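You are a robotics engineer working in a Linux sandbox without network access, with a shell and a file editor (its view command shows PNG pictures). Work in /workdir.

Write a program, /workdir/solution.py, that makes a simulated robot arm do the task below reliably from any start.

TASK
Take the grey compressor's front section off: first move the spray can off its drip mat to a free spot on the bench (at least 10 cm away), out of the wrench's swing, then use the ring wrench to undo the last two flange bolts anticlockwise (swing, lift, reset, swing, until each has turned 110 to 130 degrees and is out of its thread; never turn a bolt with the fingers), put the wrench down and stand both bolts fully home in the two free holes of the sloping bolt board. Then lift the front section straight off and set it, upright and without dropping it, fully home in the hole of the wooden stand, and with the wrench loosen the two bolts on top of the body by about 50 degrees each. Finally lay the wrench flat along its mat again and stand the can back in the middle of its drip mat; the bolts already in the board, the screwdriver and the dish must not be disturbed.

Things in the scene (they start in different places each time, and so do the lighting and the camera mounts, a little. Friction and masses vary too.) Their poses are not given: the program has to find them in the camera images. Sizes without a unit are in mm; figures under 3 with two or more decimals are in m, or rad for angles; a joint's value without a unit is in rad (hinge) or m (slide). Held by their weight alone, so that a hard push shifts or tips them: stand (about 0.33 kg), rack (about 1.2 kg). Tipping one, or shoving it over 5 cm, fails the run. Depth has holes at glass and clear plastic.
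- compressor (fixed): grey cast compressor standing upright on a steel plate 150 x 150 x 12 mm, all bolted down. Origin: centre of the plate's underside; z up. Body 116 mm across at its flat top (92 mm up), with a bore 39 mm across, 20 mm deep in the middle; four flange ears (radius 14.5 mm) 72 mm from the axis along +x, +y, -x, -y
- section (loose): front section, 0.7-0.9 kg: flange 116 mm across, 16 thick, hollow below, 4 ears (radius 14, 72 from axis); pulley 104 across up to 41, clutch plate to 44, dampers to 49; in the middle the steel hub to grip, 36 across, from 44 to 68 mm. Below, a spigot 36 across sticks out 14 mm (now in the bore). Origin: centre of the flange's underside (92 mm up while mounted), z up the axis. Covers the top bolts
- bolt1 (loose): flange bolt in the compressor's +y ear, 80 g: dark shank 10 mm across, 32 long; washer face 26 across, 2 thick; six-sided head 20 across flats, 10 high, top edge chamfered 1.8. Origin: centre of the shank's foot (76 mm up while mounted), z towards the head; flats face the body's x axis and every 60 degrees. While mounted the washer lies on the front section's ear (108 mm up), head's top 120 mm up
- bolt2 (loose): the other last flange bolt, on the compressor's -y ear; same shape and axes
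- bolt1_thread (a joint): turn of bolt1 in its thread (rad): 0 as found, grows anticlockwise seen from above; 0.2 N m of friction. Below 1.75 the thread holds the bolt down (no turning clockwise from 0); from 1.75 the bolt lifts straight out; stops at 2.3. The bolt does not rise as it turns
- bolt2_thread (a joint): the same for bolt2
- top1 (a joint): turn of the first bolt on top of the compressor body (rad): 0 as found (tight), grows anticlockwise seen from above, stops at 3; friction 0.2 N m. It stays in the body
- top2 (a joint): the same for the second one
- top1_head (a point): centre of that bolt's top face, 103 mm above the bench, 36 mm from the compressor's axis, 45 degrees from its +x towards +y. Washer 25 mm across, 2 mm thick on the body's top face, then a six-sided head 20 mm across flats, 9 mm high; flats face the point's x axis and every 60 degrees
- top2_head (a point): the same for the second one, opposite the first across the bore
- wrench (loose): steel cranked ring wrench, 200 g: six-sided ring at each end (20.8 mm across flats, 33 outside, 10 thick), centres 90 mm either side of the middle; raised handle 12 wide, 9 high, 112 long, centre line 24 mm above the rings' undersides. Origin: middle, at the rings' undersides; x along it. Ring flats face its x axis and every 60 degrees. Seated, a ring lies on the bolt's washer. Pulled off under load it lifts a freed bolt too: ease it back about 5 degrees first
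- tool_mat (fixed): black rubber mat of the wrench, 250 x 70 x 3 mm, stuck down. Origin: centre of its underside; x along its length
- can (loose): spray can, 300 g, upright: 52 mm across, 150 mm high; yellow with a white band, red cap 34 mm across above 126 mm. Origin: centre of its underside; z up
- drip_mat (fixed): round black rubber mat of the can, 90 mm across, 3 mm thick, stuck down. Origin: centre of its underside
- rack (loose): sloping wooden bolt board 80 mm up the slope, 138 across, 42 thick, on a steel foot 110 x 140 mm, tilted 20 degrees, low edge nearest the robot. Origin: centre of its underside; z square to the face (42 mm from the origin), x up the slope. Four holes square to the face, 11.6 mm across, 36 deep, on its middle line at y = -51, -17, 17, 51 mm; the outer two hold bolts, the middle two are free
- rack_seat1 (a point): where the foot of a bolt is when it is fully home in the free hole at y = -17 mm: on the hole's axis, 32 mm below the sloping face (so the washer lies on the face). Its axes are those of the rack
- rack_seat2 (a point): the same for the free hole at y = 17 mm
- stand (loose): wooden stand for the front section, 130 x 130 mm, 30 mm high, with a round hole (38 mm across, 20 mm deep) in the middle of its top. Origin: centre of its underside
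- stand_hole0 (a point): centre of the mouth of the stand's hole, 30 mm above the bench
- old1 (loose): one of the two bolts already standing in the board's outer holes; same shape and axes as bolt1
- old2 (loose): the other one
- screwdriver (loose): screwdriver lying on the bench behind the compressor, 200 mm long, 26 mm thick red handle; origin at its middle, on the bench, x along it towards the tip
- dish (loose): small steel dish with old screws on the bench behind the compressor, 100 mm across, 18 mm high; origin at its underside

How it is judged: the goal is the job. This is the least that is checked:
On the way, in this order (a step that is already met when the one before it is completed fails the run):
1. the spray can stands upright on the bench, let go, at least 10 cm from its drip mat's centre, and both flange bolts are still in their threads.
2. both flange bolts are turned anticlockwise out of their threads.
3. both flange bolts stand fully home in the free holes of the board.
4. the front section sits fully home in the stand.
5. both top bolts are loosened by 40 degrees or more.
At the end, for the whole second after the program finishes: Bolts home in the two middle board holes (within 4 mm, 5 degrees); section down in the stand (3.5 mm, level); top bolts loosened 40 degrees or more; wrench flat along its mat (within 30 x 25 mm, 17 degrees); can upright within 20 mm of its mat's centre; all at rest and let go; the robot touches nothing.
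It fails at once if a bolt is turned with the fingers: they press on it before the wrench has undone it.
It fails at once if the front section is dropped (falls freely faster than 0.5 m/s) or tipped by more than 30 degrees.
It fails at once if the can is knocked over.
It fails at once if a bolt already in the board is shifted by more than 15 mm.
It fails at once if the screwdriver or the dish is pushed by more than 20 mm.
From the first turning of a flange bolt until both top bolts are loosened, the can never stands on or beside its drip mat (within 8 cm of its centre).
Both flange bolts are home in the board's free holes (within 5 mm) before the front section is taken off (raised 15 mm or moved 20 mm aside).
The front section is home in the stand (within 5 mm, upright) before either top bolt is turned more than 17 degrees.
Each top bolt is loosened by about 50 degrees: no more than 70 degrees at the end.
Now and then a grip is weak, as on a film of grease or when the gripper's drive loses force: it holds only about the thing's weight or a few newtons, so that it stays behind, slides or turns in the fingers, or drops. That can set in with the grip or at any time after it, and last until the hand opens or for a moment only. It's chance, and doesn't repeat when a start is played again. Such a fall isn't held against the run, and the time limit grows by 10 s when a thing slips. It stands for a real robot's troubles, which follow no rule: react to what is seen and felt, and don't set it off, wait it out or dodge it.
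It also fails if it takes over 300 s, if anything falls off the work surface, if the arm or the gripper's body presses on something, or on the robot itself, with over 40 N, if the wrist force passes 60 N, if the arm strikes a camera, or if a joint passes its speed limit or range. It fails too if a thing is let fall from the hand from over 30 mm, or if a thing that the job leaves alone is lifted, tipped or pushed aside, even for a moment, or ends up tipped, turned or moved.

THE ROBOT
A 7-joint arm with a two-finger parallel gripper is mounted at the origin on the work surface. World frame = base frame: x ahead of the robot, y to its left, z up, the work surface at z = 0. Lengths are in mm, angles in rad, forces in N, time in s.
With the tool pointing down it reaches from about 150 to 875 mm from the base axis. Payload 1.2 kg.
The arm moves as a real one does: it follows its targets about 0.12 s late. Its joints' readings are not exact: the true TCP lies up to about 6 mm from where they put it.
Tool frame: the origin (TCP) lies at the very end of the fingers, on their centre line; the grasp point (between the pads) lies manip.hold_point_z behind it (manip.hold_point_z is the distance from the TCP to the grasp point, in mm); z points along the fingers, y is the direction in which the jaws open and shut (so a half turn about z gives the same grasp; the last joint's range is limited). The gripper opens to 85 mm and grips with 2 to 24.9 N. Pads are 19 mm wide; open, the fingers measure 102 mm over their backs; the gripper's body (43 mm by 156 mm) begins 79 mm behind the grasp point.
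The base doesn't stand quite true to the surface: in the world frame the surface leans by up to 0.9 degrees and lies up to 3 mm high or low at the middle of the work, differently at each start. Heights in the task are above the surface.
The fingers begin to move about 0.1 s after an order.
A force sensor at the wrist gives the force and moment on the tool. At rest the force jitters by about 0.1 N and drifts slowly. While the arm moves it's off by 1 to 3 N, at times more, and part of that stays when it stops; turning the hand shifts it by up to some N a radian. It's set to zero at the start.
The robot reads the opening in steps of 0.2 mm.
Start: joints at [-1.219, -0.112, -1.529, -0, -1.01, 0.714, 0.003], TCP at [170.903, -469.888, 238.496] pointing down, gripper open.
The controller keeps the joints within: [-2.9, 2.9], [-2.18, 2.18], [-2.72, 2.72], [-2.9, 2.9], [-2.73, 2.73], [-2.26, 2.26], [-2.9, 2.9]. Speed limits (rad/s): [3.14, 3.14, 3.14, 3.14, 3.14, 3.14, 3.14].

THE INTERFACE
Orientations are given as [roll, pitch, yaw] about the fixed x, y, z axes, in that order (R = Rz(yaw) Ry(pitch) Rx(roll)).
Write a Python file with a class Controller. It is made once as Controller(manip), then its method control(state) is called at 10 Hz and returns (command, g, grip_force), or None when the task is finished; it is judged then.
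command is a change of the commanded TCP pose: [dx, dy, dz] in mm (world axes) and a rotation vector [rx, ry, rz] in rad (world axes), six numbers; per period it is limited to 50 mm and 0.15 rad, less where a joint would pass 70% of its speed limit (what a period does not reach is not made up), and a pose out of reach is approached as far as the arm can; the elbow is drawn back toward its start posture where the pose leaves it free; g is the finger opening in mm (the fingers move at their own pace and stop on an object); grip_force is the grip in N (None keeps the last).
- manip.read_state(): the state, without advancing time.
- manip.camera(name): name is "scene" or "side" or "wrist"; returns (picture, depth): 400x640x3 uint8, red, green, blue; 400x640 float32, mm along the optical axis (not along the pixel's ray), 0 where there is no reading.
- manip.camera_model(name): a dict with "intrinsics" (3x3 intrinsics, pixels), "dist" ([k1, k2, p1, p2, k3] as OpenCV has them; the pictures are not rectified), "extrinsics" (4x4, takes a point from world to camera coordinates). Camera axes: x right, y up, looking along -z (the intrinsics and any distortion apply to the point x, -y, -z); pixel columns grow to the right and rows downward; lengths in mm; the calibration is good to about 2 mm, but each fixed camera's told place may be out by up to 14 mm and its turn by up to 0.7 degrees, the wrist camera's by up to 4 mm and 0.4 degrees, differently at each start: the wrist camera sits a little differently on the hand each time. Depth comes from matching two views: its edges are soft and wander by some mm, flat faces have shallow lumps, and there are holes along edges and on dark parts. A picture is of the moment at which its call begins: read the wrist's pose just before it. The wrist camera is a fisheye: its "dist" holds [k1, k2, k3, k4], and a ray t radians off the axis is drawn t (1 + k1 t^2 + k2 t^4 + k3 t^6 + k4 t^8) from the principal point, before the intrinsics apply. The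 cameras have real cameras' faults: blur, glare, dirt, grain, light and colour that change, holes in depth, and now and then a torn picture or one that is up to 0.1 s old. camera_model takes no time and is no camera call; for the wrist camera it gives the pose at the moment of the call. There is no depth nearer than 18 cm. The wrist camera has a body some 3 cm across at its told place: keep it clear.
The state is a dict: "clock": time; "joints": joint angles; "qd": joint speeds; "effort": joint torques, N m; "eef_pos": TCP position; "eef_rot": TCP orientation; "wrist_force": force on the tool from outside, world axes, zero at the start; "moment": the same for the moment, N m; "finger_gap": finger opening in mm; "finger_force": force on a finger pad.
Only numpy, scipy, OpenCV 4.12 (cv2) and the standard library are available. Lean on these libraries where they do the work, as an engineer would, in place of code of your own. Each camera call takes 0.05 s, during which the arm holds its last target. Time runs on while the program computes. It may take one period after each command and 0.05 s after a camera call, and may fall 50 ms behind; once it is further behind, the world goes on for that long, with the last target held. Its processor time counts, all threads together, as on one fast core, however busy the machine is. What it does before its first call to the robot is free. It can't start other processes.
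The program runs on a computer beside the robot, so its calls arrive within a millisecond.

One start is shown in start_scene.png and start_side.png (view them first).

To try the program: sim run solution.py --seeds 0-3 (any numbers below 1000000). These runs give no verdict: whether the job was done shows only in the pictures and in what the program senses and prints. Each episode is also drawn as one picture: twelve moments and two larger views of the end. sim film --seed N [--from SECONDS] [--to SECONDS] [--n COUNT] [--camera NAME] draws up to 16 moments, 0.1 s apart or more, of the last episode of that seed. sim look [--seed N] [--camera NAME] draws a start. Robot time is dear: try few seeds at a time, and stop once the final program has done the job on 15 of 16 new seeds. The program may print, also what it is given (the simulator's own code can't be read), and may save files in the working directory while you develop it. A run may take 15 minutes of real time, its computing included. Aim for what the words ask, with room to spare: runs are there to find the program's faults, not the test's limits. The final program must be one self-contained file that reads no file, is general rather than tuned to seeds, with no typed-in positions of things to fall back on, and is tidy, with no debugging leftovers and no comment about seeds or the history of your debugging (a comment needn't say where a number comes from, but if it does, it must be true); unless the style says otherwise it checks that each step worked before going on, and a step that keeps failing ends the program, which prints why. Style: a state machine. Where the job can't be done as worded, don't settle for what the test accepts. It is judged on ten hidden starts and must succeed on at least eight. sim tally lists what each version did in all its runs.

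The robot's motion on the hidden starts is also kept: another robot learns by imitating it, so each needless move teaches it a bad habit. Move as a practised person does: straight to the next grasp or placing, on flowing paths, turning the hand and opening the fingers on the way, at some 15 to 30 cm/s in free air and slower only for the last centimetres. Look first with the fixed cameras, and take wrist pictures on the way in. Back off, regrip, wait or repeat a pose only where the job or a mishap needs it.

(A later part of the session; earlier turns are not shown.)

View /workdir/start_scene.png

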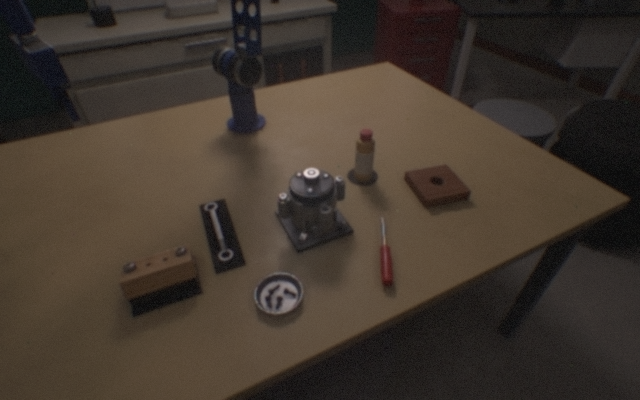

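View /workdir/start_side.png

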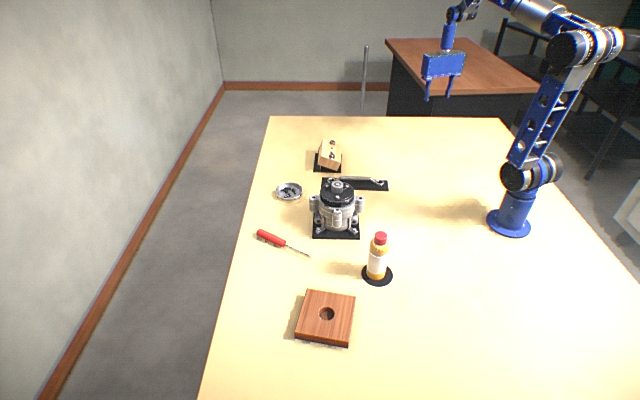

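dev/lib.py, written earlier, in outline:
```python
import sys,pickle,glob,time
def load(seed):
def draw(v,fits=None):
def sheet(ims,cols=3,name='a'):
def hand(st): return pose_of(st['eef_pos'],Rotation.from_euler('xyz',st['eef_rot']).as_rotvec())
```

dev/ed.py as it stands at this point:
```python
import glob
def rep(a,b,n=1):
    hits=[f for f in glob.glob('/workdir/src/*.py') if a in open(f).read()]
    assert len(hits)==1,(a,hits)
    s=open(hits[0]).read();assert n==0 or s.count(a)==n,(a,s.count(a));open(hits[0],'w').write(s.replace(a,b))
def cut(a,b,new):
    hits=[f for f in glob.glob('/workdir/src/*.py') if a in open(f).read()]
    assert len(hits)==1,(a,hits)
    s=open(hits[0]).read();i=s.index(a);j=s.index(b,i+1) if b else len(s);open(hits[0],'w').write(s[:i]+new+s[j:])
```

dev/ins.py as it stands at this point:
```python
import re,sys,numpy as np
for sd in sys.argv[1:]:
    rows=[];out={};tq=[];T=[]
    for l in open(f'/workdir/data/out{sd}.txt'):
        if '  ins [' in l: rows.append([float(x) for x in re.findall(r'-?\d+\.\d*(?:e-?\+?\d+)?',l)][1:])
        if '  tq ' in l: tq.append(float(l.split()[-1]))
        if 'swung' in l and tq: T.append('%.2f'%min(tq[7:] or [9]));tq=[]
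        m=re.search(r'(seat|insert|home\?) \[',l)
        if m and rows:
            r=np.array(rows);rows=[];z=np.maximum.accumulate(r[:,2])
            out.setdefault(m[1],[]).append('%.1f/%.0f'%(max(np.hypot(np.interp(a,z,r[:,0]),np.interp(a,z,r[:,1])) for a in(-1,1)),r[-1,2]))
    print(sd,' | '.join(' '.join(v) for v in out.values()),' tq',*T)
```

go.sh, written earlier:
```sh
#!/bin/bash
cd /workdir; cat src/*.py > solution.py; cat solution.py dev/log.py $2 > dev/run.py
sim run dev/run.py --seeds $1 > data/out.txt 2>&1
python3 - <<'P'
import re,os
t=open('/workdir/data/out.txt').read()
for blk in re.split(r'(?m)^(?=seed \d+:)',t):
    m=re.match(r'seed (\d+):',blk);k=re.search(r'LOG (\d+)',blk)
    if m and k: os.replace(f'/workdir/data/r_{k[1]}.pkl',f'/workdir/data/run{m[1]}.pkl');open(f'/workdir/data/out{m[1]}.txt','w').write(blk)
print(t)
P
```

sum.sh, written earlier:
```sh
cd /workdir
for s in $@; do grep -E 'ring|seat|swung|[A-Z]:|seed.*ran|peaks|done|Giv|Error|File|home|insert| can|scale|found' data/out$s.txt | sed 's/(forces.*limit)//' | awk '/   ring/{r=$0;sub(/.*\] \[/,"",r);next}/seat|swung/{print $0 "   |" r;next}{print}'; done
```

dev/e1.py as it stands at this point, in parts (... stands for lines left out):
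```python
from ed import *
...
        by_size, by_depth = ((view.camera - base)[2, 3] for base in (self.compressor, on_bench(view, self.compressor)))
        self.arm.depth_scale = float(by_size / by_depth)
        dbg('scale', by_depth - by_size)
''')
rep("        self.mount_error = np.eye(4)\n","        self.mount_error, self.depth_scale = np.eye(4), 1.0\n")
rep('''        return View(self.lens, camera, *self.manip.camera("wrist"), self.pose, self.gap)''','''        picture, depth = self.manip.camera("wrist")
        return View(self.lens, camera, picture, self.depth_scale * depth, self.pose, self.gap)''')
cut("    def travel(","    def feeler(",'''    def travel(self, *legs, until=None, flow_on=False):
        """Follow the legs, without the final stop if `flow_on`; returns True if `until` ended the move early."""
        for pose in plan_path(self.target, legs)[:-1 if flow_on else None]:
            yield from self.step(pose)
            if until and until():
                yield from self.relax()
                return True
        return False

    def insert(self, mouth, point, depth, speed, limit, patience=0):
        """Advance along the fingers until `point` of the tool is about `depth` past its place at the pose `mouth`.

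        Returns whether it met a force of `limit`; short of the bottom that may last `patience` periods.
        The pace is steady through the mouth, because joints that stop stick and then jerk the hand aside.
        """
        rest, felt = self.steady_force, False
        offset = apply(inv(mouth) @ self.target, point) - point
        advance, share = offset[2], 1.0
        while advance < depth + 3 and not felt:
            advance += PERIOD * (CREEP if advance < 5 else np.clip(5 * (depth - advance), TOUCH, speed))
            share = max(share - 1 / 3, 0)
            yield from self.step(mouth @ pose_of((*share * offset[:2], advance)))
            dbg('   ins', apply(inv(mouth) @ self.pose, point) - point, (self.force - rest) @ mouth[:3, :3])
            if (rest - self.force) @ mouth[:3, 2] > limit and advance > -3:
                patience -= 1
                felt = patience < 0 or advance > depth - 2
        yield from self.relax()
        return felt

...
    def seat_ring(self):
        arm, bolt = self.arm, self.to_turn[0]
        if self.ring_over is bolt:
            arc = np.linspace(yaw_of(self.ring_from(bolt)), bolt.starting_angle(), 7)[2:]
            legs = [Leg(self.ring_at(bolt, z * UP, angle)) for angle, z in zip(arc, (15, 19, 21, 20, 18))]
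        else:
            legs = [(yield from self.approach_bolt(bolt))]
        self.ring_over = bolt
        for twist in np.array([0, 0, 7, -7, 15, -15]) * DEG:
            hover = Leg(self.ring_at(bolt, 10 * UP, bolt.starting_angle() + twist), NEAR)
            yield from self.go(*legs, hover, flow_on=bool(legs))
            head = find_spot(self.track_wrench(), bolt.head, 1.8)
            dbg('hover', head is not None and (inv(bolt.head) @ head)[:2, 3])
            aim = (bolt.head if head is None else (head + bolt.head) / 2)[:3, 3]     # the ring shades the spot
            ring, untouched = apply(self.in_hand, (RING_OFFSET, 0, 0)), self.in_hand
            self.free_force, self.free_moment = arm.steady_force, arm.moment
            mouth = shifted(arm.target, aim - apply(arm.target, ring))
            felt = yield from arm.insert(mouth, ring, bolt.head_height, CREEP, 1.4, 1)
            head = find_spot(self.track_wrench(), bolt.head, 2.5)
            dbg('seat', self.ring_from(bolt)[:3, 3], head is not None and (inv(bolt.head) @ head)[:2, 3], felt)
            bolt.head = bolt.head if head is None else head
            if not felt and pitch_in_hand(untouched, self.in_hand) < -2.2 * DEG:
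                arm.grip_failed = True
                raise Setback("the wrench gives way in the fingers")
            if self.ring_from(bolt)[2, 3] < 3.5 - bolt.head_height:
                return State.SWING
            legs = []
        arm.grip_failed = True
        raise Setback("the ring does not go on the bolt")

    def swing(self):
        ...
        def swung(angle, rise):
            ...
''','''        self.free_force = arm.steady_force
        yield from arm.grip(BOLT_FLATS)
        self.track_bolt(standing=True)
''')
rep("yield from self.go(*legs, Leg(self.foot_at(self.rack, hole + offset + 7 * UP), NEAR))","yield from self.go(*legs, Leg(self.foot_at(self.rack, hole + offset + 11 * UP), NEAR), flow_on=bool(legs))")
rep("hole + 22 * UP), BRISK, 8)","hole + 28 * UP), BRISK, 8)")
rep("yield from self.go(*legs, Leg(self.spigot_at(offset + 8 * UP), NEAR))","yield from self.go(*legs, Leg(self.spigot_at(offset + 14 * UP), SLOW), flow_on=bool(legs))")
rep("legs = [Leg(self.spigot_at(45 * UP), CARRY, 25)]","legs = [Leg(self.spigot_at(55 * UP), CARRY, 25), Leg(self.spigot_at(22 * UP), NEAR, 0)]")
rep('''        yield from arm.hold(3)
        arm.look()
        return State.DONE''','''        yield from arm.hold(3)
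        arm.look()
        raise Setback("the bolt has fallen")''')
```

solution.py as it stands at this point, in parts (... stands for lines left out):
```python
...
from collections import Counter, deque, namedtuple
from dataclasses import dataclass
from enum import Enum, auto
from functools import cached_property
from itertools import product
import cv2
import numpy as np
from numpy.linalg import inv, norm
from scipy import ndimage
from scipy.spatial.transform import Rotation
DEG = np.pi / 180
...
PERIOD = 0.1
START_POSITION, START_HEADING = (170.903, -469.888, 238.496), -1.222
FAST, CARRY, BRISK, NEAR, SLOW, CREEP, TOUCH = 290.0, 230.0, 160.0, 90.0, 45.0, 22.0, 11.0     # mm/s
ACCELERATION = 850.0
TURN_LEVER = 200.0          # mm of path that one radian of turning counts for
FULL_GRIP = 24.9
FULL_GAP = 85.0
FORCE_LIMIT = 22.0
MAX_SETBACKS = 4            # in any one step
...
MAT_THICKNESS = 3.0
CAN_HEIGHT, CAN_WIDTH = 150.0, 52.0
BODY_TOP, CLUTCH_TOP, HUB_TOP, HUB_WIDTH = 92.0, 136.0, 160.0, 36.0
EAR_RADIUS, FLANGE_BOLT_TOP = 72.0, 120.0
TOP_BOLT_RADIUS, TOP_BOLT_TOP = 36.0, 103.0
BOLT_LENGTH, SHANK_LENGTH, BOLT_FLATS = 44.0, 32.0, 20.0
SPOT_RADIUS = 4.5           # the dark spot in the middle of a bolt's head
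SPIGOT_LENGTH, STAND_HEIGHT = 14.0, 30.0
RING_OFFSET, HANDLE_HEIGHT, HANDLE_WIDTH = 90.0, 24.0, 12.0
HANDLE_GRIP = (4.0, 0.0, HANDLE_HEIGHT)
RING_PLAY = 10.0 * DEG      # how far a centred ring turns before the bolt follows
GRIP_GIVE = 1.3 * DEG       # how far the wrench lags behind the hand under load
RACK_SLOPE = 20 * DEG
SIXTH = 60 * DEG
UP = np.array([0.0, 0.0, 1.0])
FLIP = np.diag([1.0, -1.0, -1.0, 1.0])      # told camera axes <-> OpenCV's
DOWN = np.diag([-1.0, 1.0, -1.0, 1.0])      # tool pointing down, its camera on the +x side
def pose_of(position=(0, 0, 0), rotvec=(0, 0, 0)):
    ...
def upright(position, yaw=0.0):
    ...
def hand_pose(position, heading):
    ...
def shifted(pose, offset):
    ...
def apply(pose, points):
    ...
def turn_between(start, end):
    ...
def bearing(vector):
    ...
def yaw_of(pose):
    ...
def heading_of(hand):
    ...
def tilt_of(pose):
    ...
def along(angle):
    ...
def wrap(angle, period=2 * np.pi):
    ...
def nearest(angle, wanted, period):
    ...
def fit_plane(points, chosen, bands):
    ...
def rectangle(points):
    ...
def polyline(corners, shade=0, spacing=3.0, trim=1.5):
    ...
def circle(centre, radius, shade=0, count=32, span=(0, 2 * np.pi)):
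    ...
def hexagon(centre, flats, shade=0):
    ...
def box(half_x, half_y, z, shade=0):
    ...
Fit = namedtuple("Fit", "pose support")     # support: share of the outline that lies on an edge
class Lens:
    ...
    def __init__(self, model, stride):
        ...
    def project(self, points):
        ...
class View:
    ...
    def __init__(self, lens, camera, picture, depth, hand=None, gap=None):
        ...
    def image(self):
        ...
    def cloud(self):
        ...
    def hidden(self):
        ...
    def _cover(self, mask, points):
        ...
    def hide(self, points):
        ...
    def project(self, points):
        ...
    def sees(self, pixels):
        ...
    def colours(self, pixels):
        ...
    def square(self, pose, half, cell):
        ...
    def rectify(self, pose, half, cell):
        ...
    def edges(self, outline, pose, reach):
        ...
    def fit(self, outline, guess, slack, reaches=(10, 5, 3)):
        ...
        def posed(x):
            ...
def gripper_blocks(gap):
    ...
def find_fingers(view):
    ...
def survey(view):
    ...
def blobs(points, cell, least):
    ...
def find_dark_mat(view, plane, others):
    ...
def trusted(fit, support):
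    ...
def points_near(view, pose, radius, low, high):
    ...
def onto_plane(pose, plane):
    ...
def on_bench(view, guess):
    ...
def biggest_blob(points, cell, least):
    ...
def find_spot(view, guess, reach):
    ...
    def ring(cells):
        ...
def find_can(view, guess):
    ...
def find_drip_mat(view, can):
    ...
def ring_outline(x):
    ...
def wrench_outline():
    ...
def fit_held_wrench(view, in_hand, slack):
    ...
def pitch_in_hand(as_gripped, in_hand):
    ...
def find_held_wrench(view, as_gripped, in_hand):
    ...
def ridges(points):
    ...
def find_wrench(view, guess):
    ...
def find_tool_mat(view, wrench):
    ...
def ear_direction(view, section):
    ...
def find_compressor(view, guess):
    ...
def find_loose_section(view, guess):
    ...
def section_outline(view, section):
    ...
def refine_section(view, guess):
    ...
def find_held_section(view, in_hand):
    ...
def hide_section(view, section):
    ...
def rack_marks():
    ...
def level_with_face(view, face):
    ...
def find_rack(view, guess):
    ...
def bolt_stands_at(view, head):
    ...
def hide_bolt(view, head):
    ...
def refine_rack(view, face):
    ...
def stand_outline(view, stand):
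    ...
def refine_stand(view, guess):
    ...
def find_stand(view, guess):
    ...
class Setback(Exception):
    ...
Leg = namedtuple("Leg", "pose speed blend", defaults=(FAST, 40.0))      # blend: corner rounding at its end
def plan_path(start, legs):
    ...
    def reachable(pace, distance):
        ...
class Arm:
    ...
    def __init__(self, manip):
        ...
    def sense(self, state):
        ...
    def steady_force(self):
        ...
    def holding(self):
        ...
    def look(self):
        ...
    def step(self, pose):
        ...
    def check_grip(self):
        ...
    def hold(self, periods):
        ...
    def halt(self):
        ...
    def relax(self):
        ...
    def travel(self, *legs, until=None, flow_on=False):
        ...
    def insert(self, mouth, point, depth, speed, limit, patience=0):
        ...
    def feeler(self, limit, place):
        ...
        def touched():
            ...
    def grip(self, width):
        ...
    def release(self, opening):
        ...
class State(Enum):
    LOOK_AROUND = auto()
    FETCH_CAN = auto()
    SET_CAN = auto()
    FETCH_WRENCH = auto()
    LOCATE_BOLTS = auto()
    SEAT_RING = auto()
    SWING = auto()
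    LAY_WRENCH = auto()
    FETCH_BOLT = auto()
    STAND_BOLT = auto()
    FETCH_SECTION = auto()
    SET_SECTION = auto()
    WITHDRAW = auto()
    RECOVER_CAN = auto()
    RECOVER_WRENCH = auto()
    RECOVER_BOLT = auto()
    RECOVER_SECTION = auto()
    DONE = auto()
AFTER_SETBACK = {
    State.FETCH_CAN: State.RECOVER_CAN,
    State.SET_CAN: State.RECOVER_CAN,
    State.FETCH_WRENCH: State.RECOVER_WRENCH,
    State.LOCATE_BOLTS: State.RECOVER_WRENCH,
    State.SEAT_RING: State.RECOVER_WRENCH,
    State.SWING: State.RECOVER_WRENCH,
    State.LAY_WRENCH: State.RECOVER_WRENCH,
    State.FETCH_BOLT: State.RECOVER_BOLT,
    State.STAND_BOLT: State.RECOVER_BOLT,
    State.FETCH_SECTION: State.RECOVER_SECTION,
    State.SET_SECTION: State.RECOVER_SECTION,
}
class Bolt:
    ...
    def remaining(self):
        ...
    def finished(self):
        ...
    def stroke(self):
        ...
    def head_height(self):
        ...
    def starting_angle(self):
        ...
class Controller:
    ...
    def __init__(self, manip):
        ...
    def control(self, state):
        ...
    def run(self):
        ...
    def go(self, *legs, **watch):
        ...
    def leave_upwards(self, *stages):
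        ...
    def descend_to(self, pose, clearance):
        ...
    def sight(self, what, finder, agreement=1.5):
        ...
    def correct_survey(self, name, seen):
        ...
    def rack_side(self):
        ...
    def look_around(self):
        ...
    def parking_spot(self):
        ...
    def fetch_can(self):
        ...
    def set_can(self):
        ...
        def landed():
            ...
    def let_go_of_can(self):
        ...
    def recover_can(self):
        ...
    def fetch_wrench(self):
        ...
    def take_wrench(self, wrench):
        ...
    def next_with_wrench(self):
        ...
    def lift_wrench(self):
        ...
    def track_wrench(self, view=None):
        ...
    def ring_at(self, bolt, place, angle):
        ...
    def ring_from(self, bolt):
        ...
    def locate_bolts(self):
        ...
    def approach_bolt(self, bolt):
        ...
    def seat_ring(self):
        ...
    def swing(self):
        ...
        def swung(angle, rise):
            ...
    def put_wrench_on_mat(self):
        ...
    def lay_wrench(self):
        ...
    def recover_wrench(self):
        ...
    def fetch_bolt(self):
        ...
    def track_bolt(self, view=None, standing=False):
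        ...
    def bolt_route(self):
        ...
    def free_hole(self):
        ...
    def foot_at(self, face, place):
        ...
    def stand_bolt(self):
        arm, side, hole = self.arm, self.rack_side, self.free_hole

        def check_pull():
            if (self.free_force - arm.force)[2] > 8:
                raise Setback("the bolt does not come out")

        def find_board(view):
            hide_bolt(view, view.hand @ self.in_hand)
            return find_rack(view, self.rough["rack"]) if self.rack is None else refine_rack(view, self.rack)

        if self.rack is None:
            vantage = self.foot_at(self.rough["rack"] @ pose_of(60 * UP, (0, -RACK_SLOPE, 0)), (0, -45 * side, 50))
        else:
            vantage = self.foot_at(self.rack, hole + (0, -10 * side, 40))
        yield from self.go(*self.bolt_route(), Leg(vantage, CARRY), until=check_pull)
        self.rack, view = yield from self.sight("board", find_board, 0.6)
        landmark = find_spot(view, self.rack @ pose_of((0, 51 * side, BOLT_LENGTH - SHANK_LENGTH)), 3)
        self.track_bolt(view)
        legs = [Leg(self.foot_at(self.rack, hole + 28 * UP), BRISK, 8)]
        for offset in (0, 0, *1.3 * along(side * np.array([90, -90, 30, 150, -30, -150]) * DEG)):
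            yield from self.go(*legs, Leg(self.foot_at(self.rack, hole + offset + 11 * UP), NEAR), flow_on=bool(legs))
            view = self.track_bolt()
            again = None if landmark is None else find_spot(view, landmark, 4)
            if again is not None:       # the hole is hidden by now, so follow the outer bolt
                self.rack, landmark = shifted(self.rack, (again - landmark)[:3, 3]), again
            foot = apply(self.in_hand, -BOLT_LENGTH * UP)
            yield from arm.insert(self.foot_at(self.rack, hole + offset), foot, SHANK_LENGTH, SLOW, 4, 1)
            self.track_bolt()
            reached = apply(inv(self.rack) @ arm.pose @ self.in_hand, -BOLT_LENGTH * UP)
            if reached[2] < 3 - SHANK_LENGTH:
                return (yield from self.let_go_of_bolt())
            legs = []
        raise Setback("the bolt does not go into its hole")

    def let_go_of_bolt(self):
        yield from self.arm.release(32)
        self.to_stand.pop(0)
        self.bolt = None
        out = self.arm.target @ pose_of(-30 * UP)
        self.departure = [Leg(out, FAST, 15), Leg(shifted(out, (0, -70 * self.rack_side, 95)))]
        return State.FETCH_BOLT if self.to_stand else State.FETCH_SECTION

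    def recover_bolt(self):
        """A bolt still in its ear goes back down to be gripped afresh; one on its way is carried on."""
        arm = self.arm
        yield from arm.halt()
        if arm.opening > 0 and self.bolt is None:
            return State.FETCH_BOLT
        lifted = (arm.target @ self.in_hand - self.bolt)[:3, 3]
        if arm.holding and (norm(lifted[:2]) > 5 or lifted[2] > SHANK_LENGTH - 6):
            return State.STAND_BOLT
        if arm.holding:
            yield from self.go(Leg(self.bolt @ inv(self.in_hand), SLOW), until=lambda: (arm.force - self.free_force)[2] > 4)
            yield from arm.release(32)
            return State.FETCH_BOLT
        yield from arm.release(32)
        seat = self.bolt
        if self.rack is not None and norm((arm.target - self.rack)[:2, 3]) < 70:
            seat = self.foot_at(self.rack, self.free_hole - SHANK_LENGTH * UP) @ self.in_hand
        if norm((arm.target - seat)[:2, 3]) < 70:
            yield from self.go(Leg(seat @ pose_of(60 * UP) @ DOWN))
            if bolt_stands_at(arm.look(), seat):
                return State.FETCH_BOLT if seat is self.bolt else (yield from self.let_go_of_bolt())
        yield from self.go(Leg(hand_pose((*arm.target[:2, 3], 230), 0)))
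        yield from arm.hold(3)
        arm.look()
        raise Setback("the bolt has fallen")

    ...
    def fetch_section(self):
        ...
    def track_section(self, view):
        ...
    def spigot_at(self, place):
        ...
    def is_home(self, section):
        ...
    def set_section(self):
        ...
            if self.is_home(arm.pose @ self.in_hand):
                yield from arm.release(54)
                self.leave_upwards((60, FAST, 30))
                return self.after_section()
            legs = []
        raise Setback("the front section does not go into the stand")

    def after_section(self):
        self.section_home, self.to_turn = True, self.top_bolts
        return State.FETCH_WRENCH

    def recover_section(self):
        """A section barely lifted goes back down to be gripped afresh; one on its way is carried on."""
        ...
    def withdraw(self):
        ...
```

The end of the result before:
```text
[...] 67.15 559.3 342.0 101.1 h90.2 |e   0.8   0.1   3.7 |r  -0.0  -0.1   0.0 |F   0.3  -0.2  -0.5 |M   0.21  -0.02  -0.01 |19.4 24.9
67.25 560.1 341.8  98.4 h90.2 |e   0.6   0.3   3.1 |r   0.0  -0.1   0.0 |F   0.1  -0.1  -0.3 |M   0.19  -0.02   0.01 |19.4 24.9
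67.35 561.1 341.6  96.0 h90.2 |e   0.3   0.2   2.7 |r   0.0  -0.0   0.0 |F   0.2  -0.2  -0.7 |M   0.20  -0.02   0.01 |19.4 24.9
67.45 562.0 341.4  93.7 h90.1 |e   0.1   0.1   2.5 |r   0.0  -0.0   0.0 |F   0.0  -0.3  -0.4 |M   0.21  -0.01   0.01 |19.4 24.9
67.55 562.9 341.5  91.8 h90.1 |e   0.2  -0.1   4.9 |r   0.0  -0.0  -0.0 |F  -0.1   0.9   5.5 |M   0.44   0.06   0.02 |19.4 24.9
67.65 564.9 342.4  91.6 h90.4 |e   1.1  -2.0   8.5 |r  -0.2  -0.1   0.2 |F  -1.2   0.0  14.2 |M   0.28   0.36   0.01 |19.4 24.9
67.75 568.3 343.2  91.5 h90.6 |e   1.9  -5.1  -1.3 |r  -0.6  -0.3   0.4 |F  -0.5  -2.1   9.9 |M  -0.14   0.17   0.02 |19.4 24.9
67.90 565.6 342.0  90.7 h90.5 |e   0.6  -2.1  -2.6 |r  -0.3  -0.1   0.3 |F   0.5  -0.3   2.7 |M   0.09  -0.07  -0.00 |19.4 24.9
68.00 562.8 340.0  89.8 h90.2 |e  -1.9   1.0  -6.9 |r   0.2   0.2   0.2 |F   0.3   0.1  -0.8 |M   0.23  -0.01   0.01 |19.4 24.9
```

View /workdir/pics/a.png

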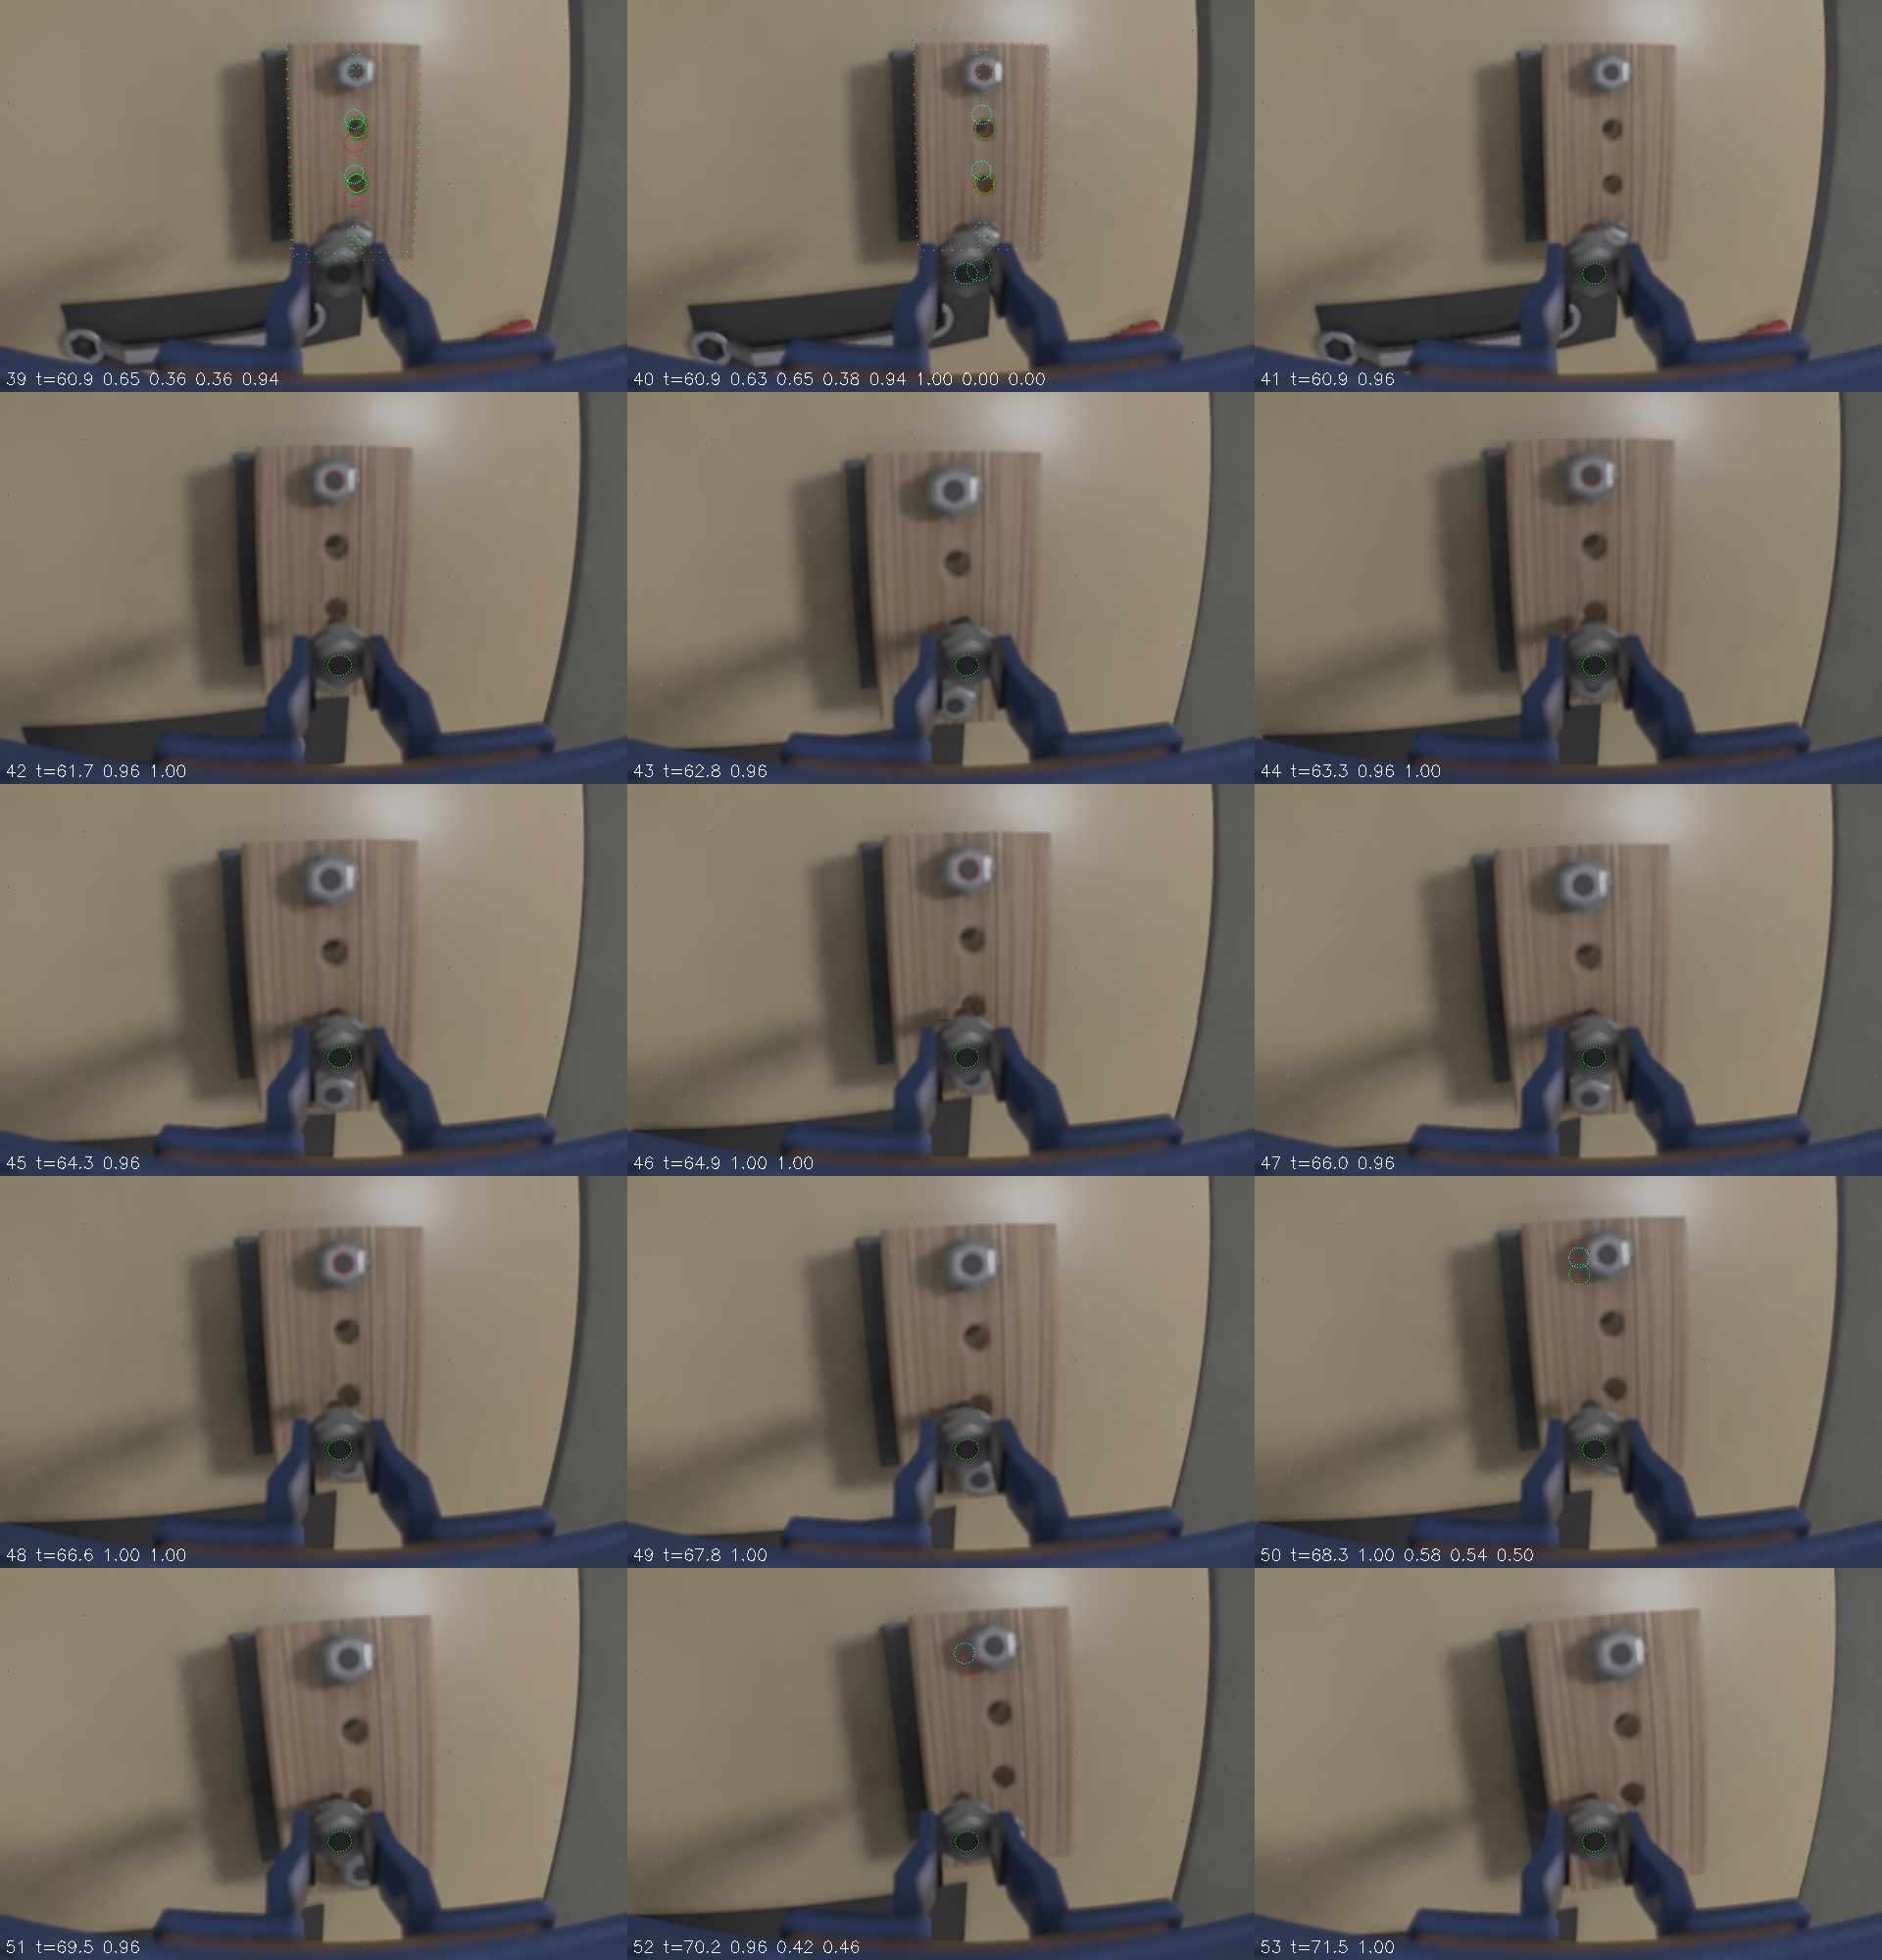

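```bash
cd /workdir; python3 - <<'E'
import sys;sys.path.insert(0,'dev')
from lib import *
V,S,P=load(9);print([v.camera[:3,3] for v in V if v.hand is None])
E
cat > dev/air.py <<'E'

class Controller:
    def __init__(s,m): s.arm=Arm(m);s.m=m;s.g=s.run();s.rng=np.random.default_rng(int(abs(m.camera_model('scene')['extrinsics'][0][3]*1000)))
    def control(s,st): s.arm.sense(st);s.t=st['clock'];return next(s.g,None)
    def ins(s,mouth,point,var):
        a=s.arm;miss=np.zeros(2);off=apply(inv(mouth)@a.target,point)-point;adv=off[2];R=[]
        gain,clip,k,vmin=[(.7,1,0,0),(.7,1,3,11),(1.3,2,3,11),(0,0,3,11),(1,1.5,2,16)][var]
        while 1:
            r=apply(inv(mouth)@a.pose,point)-point;R.append(r)
            if r[2]>1.5: break
            miss=(miss+r[:2]*(var==0 or len(R)>1))/2
            if var==0: pace=np.clip(-4*adv,5,22) if adv<0 and norm(r[:2])>.6 else 22
            else: pace=np.clip(vmin-k*adv,vmin,60)
            adv+=pace*.1
            yield from a.step(mouth@pose_of((*np.clip(-gain*miss,-clip,clip),adv)))
        r=np.array(R);z=np.maximum.accumulate(r[:,2])
        return max(np.hypot(np.interp(h,z,r[:,0]),np.interp(h,z,r[:,1])) for h in(-.7,.7))
    def run(s):
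        a=s.arm;u=s.rng.uniform
        for n in range(6):
            side=(-1)**n;kind='bolt' if n<4 else 'ring'
            if kind=='bolt':
                W=upright(0,(-85-32*side)*DEG);face=W@upright((u(550,590),side*u(345,380),61),u(-10,10)*DEG)@pose_of(rotvec=(0,-RACK_SLOPE,0))
                at=lambda p:face@upright(np.array(p)+36*UP,side*np.pi/2)@DOWN;point=36*UP
            else:
                W=upright(0,-85*DEG);head=W@upright((u(570,600),side*72,120),u(-12,12)*DEG);h=(-60 if side>0 else 0)*DEG
                at=lambda p,d=0:head@upright(p,h+d*DEG)@pose_of((-86,0,12.5))@DOWN;point=np.array([-86,0,12.5])
            van=(u(-10,10),-28*side,50) if n<2 else (0,-10*side,40)
            for var in range(5):
                if kind=='bolt':
                    yield from a.travel(Leg(at((20,-100*side,90))));yield from a.travel(Leg(at(van),CARRY));a.look();a.look()
                    legs=[Leg(at(22*UP),BRISK,8),Leg(at(7*UP),NEAR)] if var==0 else [Leg(at(36*UP),BRISK,6),Leg(at(14*UP),NEAR)]
                else:
                    yield from a.travel(Leg(at(-10*UP,62)))
                    zs=(13,15,14,12) if var==0 else (16,21,24,25,24)
                    legs=[Leg(at(9*UP,62),SLOW,4)]+[Leg(at(z*UP,d)) for z,d in zip(zs,np.linspace(62,0,7)[2:])]+[Leg(at(6*UP),BRISK) if var==0 else Leg(at(14*UP),NEAR)]
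                t=s.t;yield from a.travel(*legs,flow_on=var>0);a.look()
                e=yield from s.ins(at((*s.rng.normal(0,.4,2),0)),point,var)
                print('R',kind,var,round(e,2),round(s.t-t,1))
E
cat src/[a-e]*.py dev/air.py | grep -v '^ *dbg(' > dev/airrun.py; sim run dev/airrun.py --seeds 19-21 > data/air.txt; grep -v ' R ' data/air.txt; for k in bolt ring; do for v in 0 1 2 3 4; do echo $k $v `grep "R $k $v" data/air.txt | awk '{printf "%.1f ",$4;t+=$5}END{print "t",t/NR}'`; done; done
```

```text
[array([1169.04, -243.46,  622.86]), array([638.62, 907.05, 807.93])]
seed 19: ran (120.1 s)
  peaks (forces smoothed over 0.04 s; joint_speed as a share of its limit): {'wrist_N': 1.32, 'joint_speed': 0.47}
  printed:
seed 20: ran (121.0 s)
  peaks (forces smoothed over 0.04 s; joint_speed as a share of its limit): {'wrist_N': 1.2, 'joint_speed': 0.47}
  printed:
seed 21: ran (120.66 s, 0.06 s of it while the program computed)
  peaks (forces smoothed over 0.04 s; joint_speed as a share of its limit): {'wrist_N': 1.32, 'joint_speed': 0.48}
  printed:
seed 19 drawn, picture: /workdir/pics/film_52_19.png
seed 20 drawn, picture: /workdir/pics/film_52_20.png
seed 21 drawn, picture: /workdir/pics/film_52_21.png
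3 run
bolt 0 0.2 1.9 0.2 0.3 1.0 1.8 0.1 0.5 0.1 0.2 0.1 0.2 t 1.70833
bolt 1 0.4 0.4 0.5 0.4 0.4 0.3 0.5 2.1 0.3 0.4 0.5 0.7 t 1.61667
bolt 2 1.6 1.3 1.9 1.6 2.0 1.2 1.8 2.6 1.5 1.8 2.0 2.1 t 1.50833
bolt 3 0.4 0.7 0.3 0.4 0.8 0.6 0.3 1.5 0.6 0.6 0.3 0.3 t 1.65833
bolt 4 0.8 0.5 1.1 1.0 0.8 0.5 0.8 1.8 0.7 0.8 1.0 1.3 t 1.55833
ring 0 1.3 0.2 0.1 0.3 0.2 0.3 t 2.56667
ring 1 0.7 0.2 0.4 0.1 0.3 0.1 t 2.63333
ring 2 1.1 0.3 0.3 0.3 0.7 0.9 t 2.66667
ring 3 0.3 0.1 0.2 0.1 0.2 0.8 t 2.68333
ring 4 0.5 0.1 0.3 0.2 0.3 0.4 t 2.53333
```

```bash
cd /workdir; cat > dev/e1.py <<'E'
from ed import *
cut("    def insert(","    def feeler(",'''    def insert(self, mouth, point, depth, speed, limit, patience):
        """Advance along the fingers until `point` of the tool is about `depth` past its place at the pose `mouth`.

        Returns whether a force of `limit` ended the move. Caught short of the bottom, the hand
        leans lightly and feels round in a small spiral for up to `patience` periods.
        """
        rest, miss, caught, pressed = self.steady_force, np.zeros(2), 0, False
        advance = reached = (apply(inv(mouth) @ self.target, point) - point)[2]
        while advance < depth + 3 and not (pressed and (reached > depth - 3.5 or caught > patience)):
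            if pressed:
                advance = reached + 0.5
            elif reached < 3:
                advance += PERIOD * np.clip(TOUCH - 3 * advance, TOUCH, 60)
            else:
                advance += PERIOD * np.clip(5 * (depth - advance), TOUCH, speed)
            search = 0.15 * max(caught - 2, 0) * along(0.9 * caught)[:2]
            yield from self.step(mouth @ pose_of((*search - np.clip(0.35 * miss, -1, 1), advance)))
            *aside, reached = apply(inv(mouth) @ self.pose, point) - point
            miss = (miss + (aside - search) * (reached < 2)) / 2
            pressed = (rest - self.force) @ mouth[:3, 2] > limit and advance > -3
            caught += int(pressed)
            dbg('   ins', np.r_[aside, reached], (self.force - rest) @ mouth[:3, :3], caught)
        yield from self.relax()
        return pressed

''')
rep("(15, 19, 21, 20, 18)","(16, 21, 24, 25, 24)")
rep("self.ring_at(bolt, 10 * UP,","self.ring_at(bolt, 13 * UP,")
rep("CREEP, 1.4, 1)","CREEP, 1.4, 4)")
rep("(0, -45 * side, 50))","(0, -45 * side, 56))")
rep("(0, -10 * side, 40))","(0, -8 * side, 48))")
cut("        legs = [Leg(self.foot_at(self.rack, hole + 28","    def let_go_of_bolt",'''        yield from self.go(Leg(self.foot_at(self.rack, hole + 36 * UP), BRISK, 6),
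                           Leg(self.foot_at(self.rack, hole + 15 * UP), NEAR), flow_on=True)
        view = self.track_bolt()
        again = None if landmark is None else find_spot(view, landmark, 3)
        if again is not None:       # the hole is hidden by now, so follow the outer bolt
            dbg('drift', (inv(landmark) @ again)[:2, 3])
            self.rack = shifted(self.rack, np.clip((again - landmark)[:3, 3], -0.7, 0.7))
        foot = apply(self.in_hand, -BOLT_LENGTH * UP)
        yield from arm.insert(self.foot_at(self.rack, hole), foot, SHANK_LENGTH, SLOW, 3, 14)
        self.track_bolt()
        reached = apply(inv(self.rack) @ arm.pose @ self.in_hand, -BOLT_LENGTH * UP)
        dbg('insert', reached - hole)
        if reached[2] > 3 - SHANK_LENGTH:
            raise Setback("the bolt does not go into its hole")
        return (yield from self.let_go_of_bolt())

''')
rep('''lifted[2] > SHANK_LENGTH - 6):
            return State.STAND_BOLT
''','''lifted[2] > SHANK_LENGTH - 6):
            if at_board:
                self.rack, self.departure = None, [Leg(arm.target @ pose_of(-SHANK_LENGTH * UP), NEAR, 0)]
            return State.STAND_BOLT
''')
rep('''        if self.rack is not None and norm((arm.target - self.rack)[:2, 3]) < 70:
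''','''        if at_board:
''')
rep('''        lifted = (arm.target @ self.in_hand - self.bolt)[:3, 3]
''','''        lifted = (arm.target @ self.in_hand - self.bolt)[:3, 3]
        at_board = self.rack is not None and norm((arm.target - self.rack)[:2, 3]) < 70
''')
cut("        legs = [Leg(self.spigot_at(55","    def after_section",'''        yield from self.go(Leg(self.spigot_at(55 * UP), CARRY, 22), Leg(self.spigot_at(18 * UP), NEAR), flow_on=True)
        closer = refine_stand(self.track_section(arm.look()), self.stand)
        dbg('drift', closer is not None and (closer - self.stand)[:3, 3])
        self.stand = self.stand if closer is None else closer
        spigot = apply(self.in_hand, -SPIGOT_LENGTH * UP)
        yield from arm.insert(self.spigot_at(0 * UP), spigot, SPIGOT_LENGTH + 2, CREEP, 4, 14)
        self.track_section(arm.look())
        if not self.is_home(arm.pose @ self.in_hand):
            raise Setback("the front section does not go into the stand")
        yield from arm.release(54)
        self.leave_upwards((60, FAST, 30))
        return self.after_section()

''')
rep("reached > depth - 3.5 or","reached > max(0.65 * depth, depth - 5.5) or")
rep('''        while advance < depth + 3 and not (pressed and (reached > max(0.65 * depth, depth - 5.5) or caught > patience)):
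''','''        near_bottom = max(0.75 * depth, depth - 3)
        while advance < depth + 3 and not (pressed and (reached > near_bottom or caught > patience)):
''')
rep("        near_bottom = max(0.75 * depth, depth - 3)\n","")
rep("while advance < depth + 3 and not (pressed and (reached > near_bottom or","while advance < depth + overrun and not (pressed and (reached > depth - 3 or")
rep("limit, patience):","limit, patience, overrun=5):")
rep("CREEP, 1.4, 4)","CREEP, limit=1.4, patience=4, overrun=3)")
rep("SLOW, 3, 14)","SLOW, limit=3, patience=14)")
rep("SPIGOT_LENGTH + 2, CREEP, 4, 14)","SPIGOT_LENGTH, CREEP, limit=4, patience=14)")
E
python3 dev/e1.py
sed -i "s/'%.1f\/%.0f'%(\(.*\),r\[-1,2\]))/'%.1f\/%.0f\/%s'%(\1,r[-1,2],c))/; s/        if '  tq '/        if '  ins [' in l: c=l.split()[-1]\n&/" dev/ins.py
S="7 19 21 22 24 25 26 27"; dev/go.sh ${S// /,} >/dev/null; python3 dev/ins.py $S; bash dev/sum.sh $S | grep -v -E 'swung|seat.*True|scale'
```

```text
7 0.3/10/1 0.7/10/1 0.8/9/1 0.3/9/1 0.7/10/1 1.0/9/1 | 0.2/32/1 0.2/32/1 | 2.0/14/1  tq 0.14 0.19 0.19 0.23 0.19 0.20
19 1.6/11/1 0.2/10/1 0.3/11/1 0.4/11/1 | 0.2/31/1 0.1/32/1 | 0.9/1/15 0.8/1/15 0.5/1/15 0.8/1/15 0.8/1/15  tq 0.21 0.19 0.17 0.16
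21 1.2/11/1 2.6/11/1 1.3/12/1 3.2/12/0 | 0.1/2/15 0.1/2/15 0.1/2/15 0.1/2/15 0.4/1/15  tq 0.23 0.24 0.18 0.24
22 1.4/10/1 3.7/11/1 2.2/12/1 2.7/12/0 | 0.1/32/1 0.1/33/1 | 0.8/-0/15 0.8/-0/15 0.8/-0/15 1.0/-0/15 1.5/-1/15  tq 0.28 0.27 0.18 0.21
24 1.0/11/1 0.3/11/1 0.5/12/0 0.7/12/0 0.5/10/1 0.5/10/1 | 0.8/32/1 0.1/32/1 | 0.5/12/1  tq 0.20 0.22 0.15 0.17 0.14 0.13
25 1.2/11/1 2.2/10/2 1.7/9/1 3.6/9/3 1.0/9/1 1.6/9/1 | 0.2/32/1 0.1/31/1 | 2.0/13/1  tq 0.16 0.19 0.25 0.26 0.20 0.30
26 1.0/11/1 2.7/11/1 1.7/10/1 2.7/10/1 1.1/11/1 1.4/10/2 | 0.3/32/1 0.1/31/1 | 2.1/14/1  tq 0.22 0.20 0.20 0.18 0.22 0.18
27 1.6/11/1 0.2/11/1 0.6/12/1 0.8/12/0 | 0.7/0/15 0.8/0/15 0.8/0/15 0.7/0/15 0.7/0/15  tq 0.22 0.25 0.16 0.18
seed 7: ran (105.93 s, 0.68 s of it while the program computed)
  peaks : {'wrist_N': 10.07, 'joint_speed': 0.48}
      46.4 STAND_BOLT: the grip has gone weak
      54.3 insert [ -0.12  -0.45 -31.65]
      64.7 insert [ -0.04  -0.3  -31.54]
      75.2 home? [ 0.03 -0.55 29.82] 0.3552747315888009
     104.5 can [-1.22  1.01 -1.3 ]
     104.5 Job done.
seed 19: ran (98.76 s, 0.41 s of it while the program computed)
  peaks : {'wrist_N': 9.28, 'joint_speed': 0.48}
      52.5 insert [  0.17  -0.64 -31.11]
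      61.9 insert [  0.4   -0.7  -32.23]
      72.9 home? [ 1.03  0.91 43.18] 1.4129911348335222
      72.9 SET_SECTION: the front section does not go into the stand
      79.1 home? [ 0.77  0.51 43.19] 1.0312337095760535
      79.1 SET_SECTION: the front section does not go into the stand
      85.2 home? [ 0.53  0.81 43.32] 1.3157470537749123
      85.2 SET_SECTION: the front section does not go into the stand
      91.3 home? [ 0.92  0.91 43.26] 1.4352950937949158
      91.3 SET_SECTION: the front section does not go into the stand
      97.4 home? [ 0.89  0.97 43.3 ] 1.4085123206480759
      97.4 SET_SECTION: the front section does not go into the stand
      97.4 Giving up: SET_SECTION keeps failing (the front section does not go into the stand).
seed 21: ran (70.83 s, 0.57 s of it while the program computed)
  peaks : {'wrist_N': 8.45, 'joint_speed': 0.47}
      37.5 seat [ -0.26  -0.28 -10.86] [-0.55 -0.6 ] False   | 0.   -0.75  0.25]
      52.0 insert [ 1.14  0.18 -1.5 ]
      52.0 STAND_BOLT: the bolt does not go into its hole
      56.3 insert [ 1.    0.11 -1.41]
      56.3 STAND_BOLT: the bolt does not go into its hole
      60.7 insert [ 0.94  0.1  -1.41]
      60.7 STAND_BOLT: the bolt does not go into its hole
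      65.1 insert [ 1.1   0.15 -1.65]
      65.1 STAND_BOLT: the bolt does not go into its hole
      69.5 insert [ 0.88  0.04 -1.2 ]
      69.5 STAND_BOLT: the bolt does not go into its hole
      69.5 Giving up: STAND_BOLT keeps failing (the bolt does not go into its hole).
seed 22: ran (103.07 s, 0.33 s of it while the program computed)
  peaks : {'wrist_N': 9.58, 'joint_speed': 0.47}
       4.7 SET_CAN: the grip has gone weak
      41.1 seat [ -0.14  -0.13 -11.13] [-0.43 -0.33] False   | 0.   -0.64  0.16]
      55.6 insert [  0.61   0.32 -32.53]
      66.0 insert [ -0.12  -0.25 -32.48]
      76.9 home? [-0.33  0.3  44.53] 0.8620396344952054
      76.9 SET_SECTION: the front section does not go into the stand
      83.1 home? [-0.24  0.86 44.59] 1.1290387853745467
      83.1 SET_SECTION: the front section does not go into the stand
      89.3 home? [-0.23  0.47 44.35] 1.0549880779225391
      89.3 SET_SECTION: the front section does not go into the stand
      95.5 home? [-0.35  0.33 44.58] 0.926708467225142
      95.5 SET_SECTION: the front section does not go into the stand
     101.7 home? [-0.27  0.89 44.63] 1.048075765160452
     101.7 SET_SECTION: the front section does not go into the stand
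     101.7 Giving up: SET_SECTION keeps failing (the front section does not go into the stand).
seed 24: ran (103.37 s, 0.53 s of it while the program computed)
  peaks : {'wrist_N': 8.11, 'joint_speed': 0.47}
      31.5 seat [  0.24   0.21 -11.98] [ 0.07 -0.03] False   | 0.   -0.04  0.14]
      37.2 seat [ -0.17  -0.22 -11.93] [-0.5  -0.46] False   | 0.   -0.11  0.24]
      48.1 STAND_BOLT: the grip has gone weak
      52.1 insert [  0.35   0.01 -32.03]
      62.6 insert [  0.21   0.14 -32.27]
      72.9 home? [ 0.49 -0.91 31.59] 0.39718553684764046
     102.0 can [-0.29  0.04 -1.35]
     102.0 Job done.
seed 25: ran (102.61 s, 0.21 s of it while the program computed)
  peaks : {'wrist_N': 8.51, 'joint_speed': 0.46}
      53.3 insert [  0.18   0.12 -32.35]
      62.6 insert [  0.18   0.08 -31.46]
      73.0 home? [ 0.06 -0.45 30.94] 0.39703168772024616
     101.2 can [-0.16  2.88 -1.04]
     101.2 Job done.
seed 26: ran (106.76 s, 0.46 s of it while the program computed)
  peaks : {'wrist_N': 8.92, 'joint_speed': 0.47}
      52.1 insert [  0.08  -0.1  -32.45]
      56.3 STAND_BOLT: the grip has gone weak
      64.9 insert [  0.1   -0.05 -31.28]
      75.5 home? [-0.18  0.27 29.54] 0.097738571638906
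     105.3 can [-0.86  0.31 -0.24]
     105.3 Job done.
seed 27: ran (71.8 s, 0.4 s of it while the program computed)
  peaks : {'wrist_N': 7.42, 'joint_speed': 0.47}
      37.6 seat [  0.06  -0.7  -10.04] [-0.33 -0.65] False   | 0.   -0.81  0.19]
      53.0 insert [-0.06 -0.78 -0.28]
      53.0 STAND_BOLT: the bolt does not go into its hole
      57.4 insert [-0.07 -0.89 -0.35]
      57.4 STAND_BOLT: the bolt does not go into its hole
      61.8 insert [-0.07 -0.82 -0.16]
      61.8 STAND_BOLT: the bolt does not go into its hole
      66.1 insert [-0.09 -0.8  -0.24]
      66.1 STAND_BOLT: the bolt does not go into its hole
      70.5 insert [-0.09 -0.81 -0.24]
      70.5 STAND_BOLT: the bolt does not go into its hole
      70.5 Giving up: STAND_BOLT keeps failing (the bolt does not go into its hole).
```

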